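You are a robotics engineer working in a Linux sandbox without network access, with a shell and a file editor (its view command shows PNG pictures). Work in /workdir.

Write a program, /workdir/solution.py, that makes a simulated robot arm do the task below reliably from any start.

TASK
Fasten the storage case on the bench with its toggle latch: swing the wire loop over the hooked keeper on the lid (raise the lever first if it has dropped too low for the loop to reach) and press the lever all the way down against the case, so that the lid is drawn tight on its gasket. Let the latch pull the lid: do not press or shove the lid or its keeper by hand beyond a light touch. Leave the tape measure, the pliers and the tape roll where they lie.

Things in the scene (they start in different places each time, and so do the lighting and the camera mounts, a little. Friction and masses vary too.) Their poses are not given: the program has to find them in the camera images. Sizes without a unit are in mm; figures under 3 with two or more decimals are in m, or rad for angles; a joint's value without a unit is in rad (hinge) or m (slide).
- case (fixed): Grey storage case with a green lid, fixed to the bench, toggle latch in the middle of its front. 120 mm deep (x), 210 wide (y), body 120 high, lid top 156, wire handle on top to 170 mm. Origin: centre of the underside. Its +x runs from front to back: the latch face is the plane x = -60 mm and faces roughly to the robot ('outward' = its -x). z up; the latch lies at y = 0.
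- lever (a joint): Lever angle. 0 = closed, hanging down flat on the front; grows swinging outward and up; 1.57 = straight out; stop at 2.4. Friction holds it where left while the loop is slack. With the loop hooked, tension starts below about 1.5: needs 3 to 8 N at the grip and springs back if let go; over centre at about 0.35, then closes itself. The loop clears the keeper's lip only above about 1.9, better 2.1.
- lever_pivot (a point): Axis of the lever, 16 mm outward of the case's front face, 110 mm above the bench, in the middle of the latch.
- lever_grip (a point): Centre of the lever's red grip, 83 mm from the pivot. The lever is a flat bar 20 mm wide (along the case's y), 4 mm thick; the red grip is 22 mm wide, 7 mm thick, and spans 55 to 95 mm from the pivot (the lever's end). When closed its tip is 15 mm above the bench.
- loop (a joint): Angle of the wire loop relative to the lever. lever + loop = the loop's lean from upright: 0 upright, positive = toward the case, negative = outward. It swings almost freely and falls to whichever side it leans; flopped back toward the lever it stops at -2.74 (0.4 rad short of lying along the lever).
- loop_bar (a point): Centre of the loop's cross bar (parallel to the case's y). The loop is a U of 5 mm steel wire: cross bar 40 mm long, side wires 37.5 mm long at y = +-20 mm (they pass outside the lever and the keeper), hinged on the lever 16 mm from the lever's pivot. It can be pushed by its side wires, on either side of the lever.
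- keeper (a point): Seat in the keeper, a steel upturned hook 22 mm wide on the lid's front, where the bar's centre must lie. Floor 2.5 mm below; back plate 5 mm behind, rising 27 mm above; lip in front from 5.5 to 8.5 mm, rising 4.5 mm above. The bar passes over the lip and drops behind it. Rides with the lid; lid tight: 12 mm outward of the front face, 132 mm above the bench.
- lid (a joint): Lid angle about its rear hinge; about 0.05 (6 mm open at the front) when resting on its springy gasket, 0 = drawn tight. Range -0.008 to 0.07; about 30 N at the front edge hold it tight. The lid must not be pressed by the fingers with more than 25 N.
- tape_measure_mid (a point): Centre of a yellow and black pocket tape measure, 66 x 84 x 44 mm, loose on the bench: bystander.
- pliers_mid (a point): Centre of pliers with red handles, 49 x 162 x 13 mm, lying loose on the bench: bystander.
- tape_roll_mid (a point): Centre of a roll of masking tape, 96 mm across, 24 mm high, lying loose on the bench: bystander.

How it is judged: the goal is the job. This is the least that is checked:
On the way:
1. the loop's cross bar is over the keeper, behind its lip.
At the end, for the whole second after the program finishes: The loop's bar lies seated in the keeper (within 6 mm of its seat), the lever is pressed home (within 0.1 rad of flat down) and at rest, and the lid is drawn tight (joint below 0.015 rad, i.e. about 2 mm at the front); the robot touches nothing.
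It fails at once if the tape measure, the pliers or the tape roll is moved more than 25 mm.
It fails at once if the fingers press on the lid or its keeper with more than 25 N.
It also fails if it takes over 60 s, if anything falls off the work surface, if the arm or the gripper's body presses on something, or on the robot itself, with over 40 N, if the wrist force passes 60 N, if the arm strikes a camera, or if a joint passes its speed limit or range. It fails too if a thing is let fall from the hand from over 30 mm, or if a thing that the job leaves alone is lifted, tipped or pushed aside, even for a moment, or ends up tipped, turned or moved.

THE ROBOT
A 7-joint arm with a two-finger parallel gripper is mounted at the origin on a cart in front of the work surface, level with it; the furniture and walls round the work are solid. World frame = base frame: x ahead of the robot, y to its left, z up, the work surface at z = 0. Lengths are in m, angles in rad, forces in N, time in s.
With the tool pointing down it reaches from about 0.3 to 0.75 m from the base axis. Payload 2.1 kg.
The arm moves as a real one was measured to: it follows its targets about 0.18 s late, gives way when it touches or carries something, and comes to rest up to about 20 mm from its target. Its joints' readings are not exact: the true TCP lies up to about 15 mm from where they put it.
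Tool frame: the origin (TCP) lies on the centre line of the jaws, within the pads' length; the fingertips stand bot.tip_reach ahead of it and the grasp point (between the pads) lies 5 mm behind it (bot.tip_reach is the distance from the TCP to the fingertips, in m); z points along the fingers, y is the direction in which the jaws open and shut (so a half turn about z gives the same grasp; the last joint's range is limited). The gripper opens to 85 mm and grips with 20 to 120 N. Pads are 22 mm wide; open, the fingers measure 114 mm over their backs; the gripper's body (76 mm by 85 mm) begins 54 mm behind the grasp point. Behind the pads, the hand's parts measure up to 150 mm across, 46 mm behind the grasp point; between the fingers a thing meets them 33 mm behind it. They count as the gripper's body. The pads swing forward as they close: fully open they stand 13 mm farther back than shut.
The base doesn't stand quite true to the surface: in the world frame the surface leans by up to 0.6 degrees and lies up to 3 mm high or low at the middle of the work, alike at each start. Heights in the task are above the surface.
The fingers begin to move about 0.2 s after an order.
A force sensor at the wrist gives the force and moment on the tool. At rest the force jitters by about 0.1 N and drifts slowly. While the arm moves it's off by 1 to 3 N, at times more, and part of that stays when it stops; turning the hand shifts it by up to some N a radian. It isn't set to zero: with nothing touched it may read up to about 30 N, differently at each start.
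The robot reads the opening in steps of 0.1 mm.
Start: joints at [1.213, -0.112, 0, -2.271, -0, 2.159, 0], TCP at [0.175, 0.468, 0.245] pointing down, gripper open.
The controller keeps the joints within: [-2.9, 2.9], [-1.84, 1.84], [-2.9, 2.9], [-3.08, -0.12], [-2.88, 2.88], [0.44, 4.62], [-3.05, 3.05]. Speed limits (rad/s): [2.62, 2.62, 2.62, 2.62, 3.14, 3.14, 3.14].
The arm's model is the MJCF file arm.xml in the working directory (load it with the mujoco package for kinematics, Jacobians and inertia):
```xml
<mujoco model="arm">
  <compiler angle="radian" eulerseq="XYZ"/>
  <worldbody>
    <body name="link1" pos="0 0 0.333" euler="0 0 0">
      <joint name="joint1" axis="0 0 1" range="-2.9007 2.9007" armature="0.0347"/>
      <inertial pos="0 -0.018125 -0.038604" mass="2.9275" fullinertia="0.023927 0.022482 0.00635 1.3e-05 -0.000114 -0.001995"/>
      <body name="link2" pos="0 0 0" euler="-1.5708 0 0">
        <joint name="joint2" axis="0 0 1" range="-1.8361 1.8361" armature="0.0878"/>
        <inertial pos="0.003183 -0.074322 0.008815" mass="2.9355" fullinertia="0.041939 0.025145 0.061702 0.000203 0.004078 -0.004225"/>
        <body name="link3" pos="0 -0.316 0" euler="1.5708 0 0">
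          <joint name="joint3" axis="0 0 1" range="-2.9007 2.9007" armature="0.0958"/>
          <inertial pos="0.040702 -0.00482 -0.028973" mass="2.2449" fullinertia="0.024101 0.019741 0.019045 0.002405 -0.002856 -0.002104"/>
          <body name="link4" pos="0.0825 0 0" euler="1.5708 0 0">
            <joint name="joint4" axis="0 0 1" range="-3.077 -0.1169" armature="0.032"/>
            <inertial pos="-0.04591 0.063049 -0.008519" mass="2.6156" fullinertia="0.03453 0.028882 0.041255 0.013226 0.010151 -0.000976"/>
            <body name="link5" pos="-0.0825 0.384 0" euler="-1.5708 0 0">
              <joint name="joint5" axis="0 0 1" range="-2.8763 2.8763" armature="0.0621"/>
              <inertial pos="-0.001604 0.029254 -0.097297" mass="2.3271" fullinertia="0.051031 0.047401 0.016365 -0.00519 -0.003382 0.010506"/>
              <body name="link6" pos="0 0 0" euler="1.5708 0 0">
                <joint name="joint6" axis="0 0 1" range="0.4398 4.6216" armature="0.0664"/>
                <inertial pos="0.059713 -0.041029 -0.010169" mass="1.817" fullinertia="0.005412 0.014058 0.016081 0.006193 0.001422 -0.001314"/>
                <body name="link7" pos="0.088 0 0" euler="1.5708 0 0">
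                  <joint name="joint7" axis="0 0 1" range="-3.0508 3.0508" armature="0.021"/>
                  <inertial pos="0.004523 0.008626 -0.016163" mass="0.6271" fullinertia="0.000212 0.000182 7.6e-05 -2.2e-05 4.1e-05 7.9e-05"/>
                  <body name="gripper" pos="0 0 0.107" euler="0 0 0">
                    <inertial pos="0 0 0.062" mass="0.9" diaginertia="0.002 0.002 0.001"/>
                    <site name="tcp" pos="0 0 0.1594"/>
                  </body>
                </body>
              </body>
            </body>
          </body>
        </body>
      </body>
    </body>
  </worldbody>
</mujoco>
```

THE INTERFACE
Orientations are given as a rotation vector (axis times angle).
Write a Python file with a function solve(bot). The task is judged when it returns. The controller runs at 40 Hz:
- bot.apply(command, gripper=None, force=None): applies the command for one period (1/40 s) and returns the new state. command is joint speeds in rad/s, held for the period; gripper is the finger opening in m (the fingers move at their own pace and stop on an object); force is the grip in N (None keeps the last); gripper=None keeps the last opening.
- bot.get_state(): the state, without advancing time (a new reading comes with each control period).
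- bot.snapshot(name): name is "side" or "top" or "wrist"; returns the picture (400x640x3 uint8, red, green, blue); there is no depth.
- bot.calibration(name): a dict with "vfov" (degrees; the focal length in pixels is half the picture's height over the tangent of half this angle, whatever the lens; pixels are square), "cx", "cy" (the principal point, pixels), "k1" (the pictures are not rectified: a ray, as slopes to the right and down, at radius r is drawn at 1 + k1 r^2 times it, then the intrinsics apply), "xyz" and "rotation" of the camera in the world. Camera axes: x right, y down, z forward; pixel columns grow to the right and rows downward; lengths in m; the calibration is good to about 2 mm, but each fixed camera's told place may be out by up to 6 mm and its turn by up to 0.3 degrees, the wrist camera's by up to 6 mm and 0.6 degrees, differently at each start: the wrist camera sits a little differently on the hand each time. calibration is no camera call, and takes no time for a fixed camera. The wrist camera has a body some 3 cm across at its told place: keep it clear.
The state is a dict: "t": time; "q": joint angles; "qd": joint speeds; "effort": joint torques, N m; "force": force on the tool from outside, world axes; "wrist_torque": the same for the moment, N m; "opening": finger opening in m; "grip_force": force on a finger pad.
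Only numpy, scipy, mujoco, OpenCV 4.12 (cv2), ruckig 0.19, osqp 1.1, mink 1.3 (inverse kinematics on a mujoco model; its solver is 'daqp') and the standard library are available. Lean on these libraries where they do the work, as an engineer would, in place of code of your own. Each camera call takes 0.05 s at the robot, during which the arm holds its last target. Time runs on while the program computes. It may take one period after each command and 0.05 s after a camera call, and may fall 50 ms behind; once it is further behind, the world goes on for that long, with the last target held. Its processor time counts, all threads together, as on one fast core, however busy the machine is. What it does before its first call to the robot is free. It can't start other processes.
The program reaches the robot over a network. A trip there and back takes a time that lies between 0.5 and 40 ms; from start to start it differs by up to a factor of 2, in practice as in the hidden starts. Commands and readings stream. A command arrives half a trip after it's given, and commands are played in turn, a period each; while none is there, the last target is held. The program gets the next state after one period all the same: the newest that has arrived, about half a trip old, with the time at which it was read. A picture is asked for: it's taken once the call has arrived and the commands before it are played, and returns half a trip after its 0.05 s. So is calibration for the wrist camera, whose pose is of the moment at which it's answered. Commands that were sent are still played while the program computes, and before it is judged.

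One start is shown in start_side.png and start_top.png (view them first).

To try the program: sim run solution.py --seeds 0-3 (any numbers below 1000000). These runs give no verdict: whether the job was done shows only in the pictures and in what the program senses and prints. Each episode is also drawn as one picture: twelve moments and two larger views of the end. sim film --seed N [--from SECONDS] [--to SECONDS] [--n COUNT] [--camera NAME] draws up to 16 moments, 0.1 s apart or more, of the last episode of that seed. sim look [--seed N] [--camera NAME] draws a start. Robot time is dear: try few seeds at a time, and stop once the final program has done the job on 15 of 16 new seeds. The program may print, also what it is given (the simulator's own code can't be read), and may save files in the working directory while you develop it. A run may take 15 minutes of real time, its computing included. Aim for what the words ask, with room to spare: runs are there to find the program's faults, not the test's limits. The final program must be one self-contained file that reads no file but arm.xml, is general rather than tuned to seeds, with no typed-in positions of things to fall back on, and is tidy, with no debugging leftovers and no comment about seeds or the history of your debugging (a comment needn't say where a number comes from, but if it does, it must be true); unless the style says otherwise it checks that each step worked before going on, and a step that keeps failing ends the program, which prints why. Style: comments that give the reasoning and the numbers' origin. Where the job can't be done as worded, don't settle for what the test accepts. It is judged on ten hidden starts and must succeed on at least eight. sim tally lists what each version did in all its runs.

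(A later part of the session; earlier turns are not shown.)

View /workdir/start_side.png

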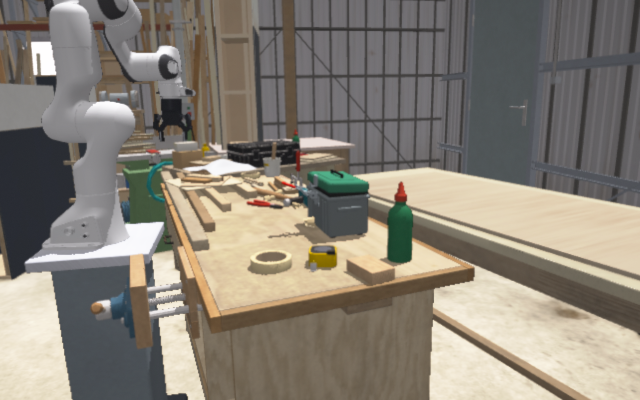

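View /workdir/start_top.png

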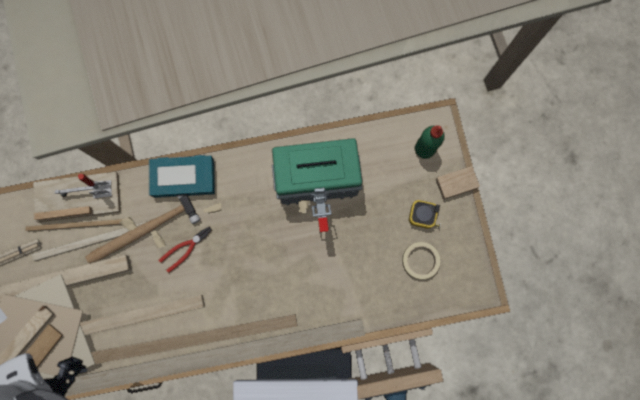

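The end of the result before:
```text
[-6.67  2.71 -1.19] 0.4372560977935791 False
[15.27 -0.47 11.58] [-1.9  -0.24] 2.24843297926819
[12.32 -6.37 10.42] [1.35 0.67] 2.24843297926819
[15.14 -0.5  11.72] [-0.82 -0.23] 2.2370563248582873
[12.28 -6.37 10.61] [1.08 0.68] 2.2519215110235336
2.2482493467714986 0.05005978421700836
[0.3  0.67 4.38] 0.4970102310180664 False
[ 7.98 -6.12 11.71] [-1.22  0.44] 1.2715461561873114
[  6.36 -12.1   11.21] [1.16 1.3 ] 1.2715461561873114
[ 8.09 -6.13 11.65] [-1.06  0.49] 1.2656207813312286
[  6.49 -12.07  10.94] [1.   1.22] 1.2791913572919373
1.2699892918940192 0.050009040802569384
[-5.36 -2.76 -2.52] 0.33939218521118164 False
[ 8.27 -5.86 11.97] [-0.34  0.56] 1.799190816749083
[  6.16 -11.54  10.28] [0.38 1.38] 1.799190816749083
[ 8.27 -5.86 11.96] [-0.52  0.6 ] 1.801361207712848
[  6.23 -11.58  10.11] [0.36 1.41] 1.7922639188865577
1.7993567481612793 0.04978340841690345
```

```bash
cd /workdir; sim run dev/rec.py --seeds 11; cat > dev/show.py <<'E'
import pickle,sys,cv2,numpy as np
log,pics,extra,L=pickle.load(open(f'dev/r_{sys.argv[1]}.pk','rb'))
im=[p[0] for p in pics[2:]]+extra
im=[i[...,::-1] for i in im];im+=[im[0]*0]*(-len(im)%3)
cv2.imwrite('a.png',np.vstack([np.hstack(im[i:i+3]) for i in range(0,len(im),3)]))
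if len(sys.argv)>2:
  np.set_printoptions(precision=1,suppress=True,linewidth=170)
  for l in log[::6]:
    if l['ph'] in sys.argv[2:]:
        o,R=L[l['ph']=='press_lever'];print(f"{l['t']:.2f}",l['ph'][:5],(l['pose'][:3]-o)@R*1e3,(l['tool'][0]-o)@R*1e3,l['F']@R,round(l['opening']*1e3,1))
E
python dev/show.py 0 raise_lever swing_loop press_lever
```

View /workdir/a.png

```text
seed 11: ran (25.18 s, 0.33 s of it while the program computed)
  peaks (forces smoothed over 0.04 s; joint_speed as a share of its limit): {'wrist_N': 11.84, 'joint_speed': 0.45}
  printed:
       [survey t=5.6 maxF=3.0] [-6.9  2.8 -1.8] [ 579.4 -117.8  120.7] [ 581.8 -111.8  122. ] 2.249
    lever found at 2.25 rad
       [swing_loop t=11.4 maxF=1.7]  [ 579.4 -117.8  120.7] [ 581.8 -111.8  122. ] 2.249
       [check_loop t=13.2 maxF=2.3]  [ 579.4 -117.8  120.7] [ 581.9 -112.2  121.7] 2.236
    loop is over the keeper
       [press_lever t=21.9 maxF=12.1]  [ 579.4 -117.8  120.7] [ 581.9 -112.2  121.7] 2.236
       [check_fastened t=23.8 maxF=3.3]  [ 579.4 -117.8  120.7] [ 581.9 -112.2  121.7] 0.034
    lever at 0.03 rad, lid at -0.002 rad
    the case is fastened
    saved 0
seed 11 drawn, picture: /workdir/pics/film_7_11.png
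1 run
6.10 swing [ 21.1  -5.3 228.6] [ 17.7  -5.1 229.5] [-0.1  0.3  0.4] 85.0
6.25 swing [ 32.6  -4.  225.4] [ 22.9  -5.  228.3] [-1.1  0.2  0. ] 73.9
6.40 swing [ 50.3  -2.1 220.5] [ 40.4  -2.8 223.8] [ 0.   0.7 -0.2] 52.4
6.55 swing [ 65.8  -0.4 216.1] [ 60.4  -0.9 218. ] [ 1.  -0.1 -0.4] 44.0
6.70 swing [ 72.5   0.4 214.3] [ 72.5  -0.8 214.1] [ 0.6 -0.2 -0.5] 44.0
6.85 swing [ 72.8   0.4 214.1] [ 74.2  -0.6 213.2] [-0.1 -0.   0.2] 44.0
7.00 swing [ 72.8   0.4 211.4] [ 74.3  -0.6 212.9] [-0.3 -0.   0.5] 44.0
7.15 swing [ 72.7   0.4 203.9] [ 74.   -0.6 207.5] [ 0.2 -0.2  1. ] 44.0
7.30 swing [ 72.6   0.3 192.1] [ 73.6  -0.6 196. ] [-0.   0.3  0.2] 44.0
7.45 swing [ 72.4   0.2 178.8] [ 73.1  -0.5 183.1] [ 0.5 -0.  -0.1] 44.0
7.60 swing [ 72.3   0.1 167.1] [ 72.7  -0.4 171. ] [ 0.6  0.  -0.1] 44.0
7.75 swing [ 72.2   0.1 159.6] [ 72.5  -0.4 161.5] [-0.   0.1  0.4] 44.0
7.90 swing [ 72.2   0.1 156.9] [ 72.3  -0.4 157. ] [0.3 0.3 0.1] 44.0
8.05 swing [ 72.2   0.1 156.8] [ 72.2  -0.3 156.6] [0.1 0.2 0.2] 44.0
8.20 swing [ 72.2   0.1 156.8] [ 72.2  -0.3 156.6] [-0.2  0.1  0.3] 44.0
8.35 swing [ 72.2   0.1 156.8] [ 72.2  -0.3 156.6] [-0.1  0.1  0.2] 44.0
8.50 swing [ 72.2   0.1 156.8] [ 72.2  -0.2 156.6] [-0.   0.1  0.2] 42.6
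8.65 swing [ 72.2   0.1 156.8] [ 72.2  -0.2 156.6] [-0.1  0.2  0.2] 34.1
8.86 swing [ 72.    0.1 156.8] [ 72.2  -0.2 156.6] [-0.   0.2  0.4] 34.1
9.01 swing [ 70.5   0.1 156.8] [ 72.2  -0.2 156.5] [0.1 0.2 0.2] 34.1
9.16 swing [ 67.1   0.1 156.8] [ 69.9   0.3 156. ] [0.3 0.6 0.1] 34.1
9.31 swing [ 61.9   0.1 156.8] [ 64.6   1.3 155.8] [ 0.2 -0.1  0.3] 34.1
9.46 swing [ 55.4   0.1 156.8] [ 58.8   1.5 155.9] [ 0.1 -0.1  0.2] 34.1
9.61 swing [ 48.9   0.1 156.8] [ 51.6   0.7 156.5] [0.2 0.2 0.2] 34.1
9.76 swing [ 43.1   0.1 156.8] [ 45.3   0.8 156.4] [ 0.2 -0.2  0. ] 34.1
9.91 swing [ 39.    0.1 156.8] [ 40.1   1.3 156.3] [0.3 0.5 0.4] 34.1
10.06 swing [ 37.    0.1 156.8] [ 37.1   1.  156.5] [-0.1  0.1  0.5] 34.1
10.21 swing [ 36.5   0.1 156.8] [ 36.    1.1 156.7] [-0.   0.1  0.4] 34.1
10.36 swing [ 36.5   0.1 156.8] [ 36.    1.1 156.7] [0.  0.1 0.4] 34.1
10.51 swing [ 36.5   0.1 156.8] [ 36.1   1.1 156.7] [-0.   0.1  0.4] 34.1
10.72 swing [ 36.5   0.1 158.4] [ 36.    1.1 156.7] [ 0.1 -0.   0.4] 34.1
10.87 swing [ 36.6   0.2 168.9] [ 34.8   1.3 162.1] [ 0.3 -0.  -1. ] 34.1
11.02 swing [ 36.8   0.3 187.3] [ 35.2   1.4 180.2] [-0.2 -0.1 -0.8] 34.1
11.17 swing [ 37.    0.4 204.9] [ 36.7   1.1 200.4] [ 0.4 -0.5  0.5] 34.1
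11.32 swing [ 37.1   0.4 213.7] [ 37.5   1.  211.8] [-0.2  0.1  0.8] 34.1
13.33 press [ 92.1  -0.1 239.2] [ 93.1  -1.3 238.7] [-0.  -0.2 -0. ] 85.0
13.48 press [ 92.1  -0.1 239.2] [ 93.   -1.3 238.8] [-0.  -0.  -0.2] 83.6
13.63 press [ 92.1  -0.1 239.2] [ 92.9  -1.2 238.9] [ 0.2 -0.1  0. ] 63.5
13.78 press [ 92.1  -0.1 239.2] [ 92.9  -1.1 239. ] [ 0.1 -0.3  0. ] 40.9
13.93 press [ 92.1  -0.1 239.2] [ 92.9  -1.  239. ] [ 0.1 -0.3  0. ] 17.0
14.08 press [ 92.1  -0.1 239.2] [ 92.8  -0.9 239.1] [ 0.3 -0.3 -0.1] 0.0
14.23 press [ 92.   -0.1 239.1] [ 92.8  -0.9 239.1] [ 0.2 -0.2 -0. ] 0.0
14.38 press [ 90.4  -0.1 236.2] [ 92.7  -0.9 238.3] [ 0.8 -0.2 -0.5] 0.0
14.53 press [ 86.1  -0.2 228.6] [ 89.4  -0.2 234.1] [0.6 0.7 0.6] 0.0
14.68 press [ 79.9  -0.4 217.8] [ 84.1   0.9 223.3] [ 0.9 -0.5  0.8] 0.0
14.83 press [ 73.8  -0.5 206.9] [ 76.6   1.8 211.6] [-0.2 -1.5  0.4] 0.0
14.98 press [ 69.5  -0.6 199.3] [ 70.3   0.9 201.9] [-1.7 -0.3  0.8] 0.0
15.13 press [ 67.9  -0.7 196.4] [ 67.3   0.7 197. ] [-1.   0.2  0.8] 0.0
15.34 press [ 67.9  -0.7 196.1] [ 67.3   0.7 196.4] [-0.  -0.2  0.3] 0.0
15.49 press [ 70.3  -0.7 193. ] [ 68.2   0.5 195.3] [0.  0.1 0.4] 0.0
15.64 press [ 74.5  -0.7 187.7] [ 71.6  -0.1 189.7] [-0.7 -0.4  0.9] 0.0
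15.79 press [ 76.9  -0.7 184.7] [ 75.7  -0.9 184.2] [0.2 0.3 0.3] 0.0
15.94 press [ 77.1  -0.7 184.5] [ 76.2  -0.9 183.8] [-0.   0.   0.3] 0.0
16.09 press [ 77.2  -0.7 184.3] [ 76.2  -1.  183.9] [ 0.  -0.1  0.3] 0.0
16.24 press [ 77.7  -0.7 183.8] [ 76.2  -1.  183.9] [-0.1  0.   0.2] 0.0
16.39 press [ 78.8  -0.7 182.8] [ 77.   -1.1 182.8] [-0.4 -0.2  0.5] 0.0
16.54 press [ 80.5  -0.7 181. ] [ 78.2  -1.2 181.6] [-0.2  0.3  0.5] 0.0
16.69 press [ 83.   -0.7 178.3] [ 80.3  -1.1 179.8] [ 0.1 -0.3  0.6] 0.0
16.84 press [ 86.1  -0.7 174.6] [ 83.5  -1.2 176.1] [ 0.1 -0.1  0.5] 0.0
16.99 press [ 89.6  -0.8 169.7] [ 86.8  -1.2 171.8] [-0.3 -0.2  0.3] 0.0
17.14 press [ 93.5  -0.8 163.5] [ 90.5  -1.3 166. ] [-0.3 -0.2  0.3] 0.0
17.29 press [ 97.2  -0.9 156. ] [ 95.   -1.3 159. ] [0.1 0.2 0.5] 0.0
17.44 press [100.6  -1.  147.2] [ 99.2  -1.5 151.4] [ 0.1 -0.   1.1] 0.0
17.59 press [103.1  -1.  137.2] [102.1  -1.8 141.6] [-0.2 -0.4  0.7] 0.0
17.74 press [104.5  -1.1 126.2] [103.9  -2.  130.6] [0.1 0.1 1.4] 0.0
17.89 press [104.5  -1.2 114.7] [104.4  -2.2 119.9] [ 0.9 -0.7  2.5] 0.0
18.04 press [102.8  -1.2 103. ] [103.6  -1.9 108.6] [ 1.2 -1.2  1.4] 0.0
18.19 press [99.6 -1.3 91.7] [101.   -1.3  96.8] [ 1.7 -1.3  1.8] 0.0
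18.34 press [95.3 -1.3 81.7] [97.3 -1.3 85.9] [ 1.6 -1.2  1.6] 0.0
18.49 press [90.3 -1.4 73.2] [93.  -1.5 77. ] [ 1.7 -1.6  1. ] 0.0
18.64 press [84.8 -1.4 65.8] [87.7 -1.7 69. ] [ 2.5 -1.8  1.3] 0.0
18.79 press [79.  -1.5 59.4] [81.6 -1.8 61.7] [ 1.7 -1.6  1.2] 0.0
18.94 press [72.9 -1.5 54.2] [75.3 -1.  55.9] [ 2.1 -1.   0.6] 0.0
19.09 press [67.  -1.5 50.2] [69.2 -0.5 51.2] [ 1.3 -0.9 -0.2] 0.0
19.24 press [61.6 -1.4 47. ] [63.  -0.5 47.9] [ 1.4 -0.7  0.5] 0.0
19.39 press [56.7 -1.4 44.7] [57.7 -0.1 45.3] [ 0.9 -0.3 -0.3] 0.0
19.54 press [52.6 -1.4 43. ] [53.5 -0.  42.7] [ 1.1 -0.3 -0.5] 0.0
19.69 press [49.3 -1.4 41.8] [49.5  0.  41.5] [ 0.5 -0.1 -0.3] 0.0
19.84 press [46.8 -1.4 41. ] [46.8  0.2 40.7] [ 0.7 -0.  -0.6] 0.0
19.99 press [45.2 -1.4 40.5] [44.9  0.3 40.2] [ 0.6 -0.2 -0.5] 0.0
20.14 press [44.4 -1.4 40.3] [43.7  0.4 39.9] [ 0.5 -0.1 -0.4] 0.0
20.29 press [44.  -1.4 40.2] [43.5  0.4 40. ] [ 0.6 -0.2 -0.3] 0.0
20.44 press [43.9 -1.4 40.2] [43.5  0.5 40. ] [ 0.7 -0.2 -0.5] 0.0
20.59 press [43.8 -1.4 40.2] [43.5  0.5 40. ] [ 0.6 -0.3 -0.4] 0.0
20.74 press [42.8 -1.4 40.1] [43.3  0.4 40. ] [ 0.9 -0.3 -0.7] 0.0
20.89 press [40.8 -1.4 39.9] [41.1  0.4 39.8] [ 1.   0.1 -0.6] 0.0
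21.04 press [37.7 -1.4 39.7] [38.1  0.1 39.3] [ 0.9 -0.1 -0.1] 0.0
21.25 press [35.5 -1.4 39.5] [37.5  0.1 39. ] [ 8.6 -1.1  6.4] -0.0
21.40 press [39.7 -1.4 39.5] [37.9  0.  39.1] [ 3.6 -0.1  1.7] -0.0
21.55 press [50.7 -1.4 39.5] [41.2 -0.6 38.6] [-0.2  0.1 -0.2] 0.0
21.70 press [63.  -1.4 39.5] [55.8 -2.2 36.9] [ 1.2 -0.6 -0.8] 0.0
21.85 press [69.7 -1.4 39.5] [67.9 -1.6 37.6] [ 2.1  0.3 -0.2] 0.0
```

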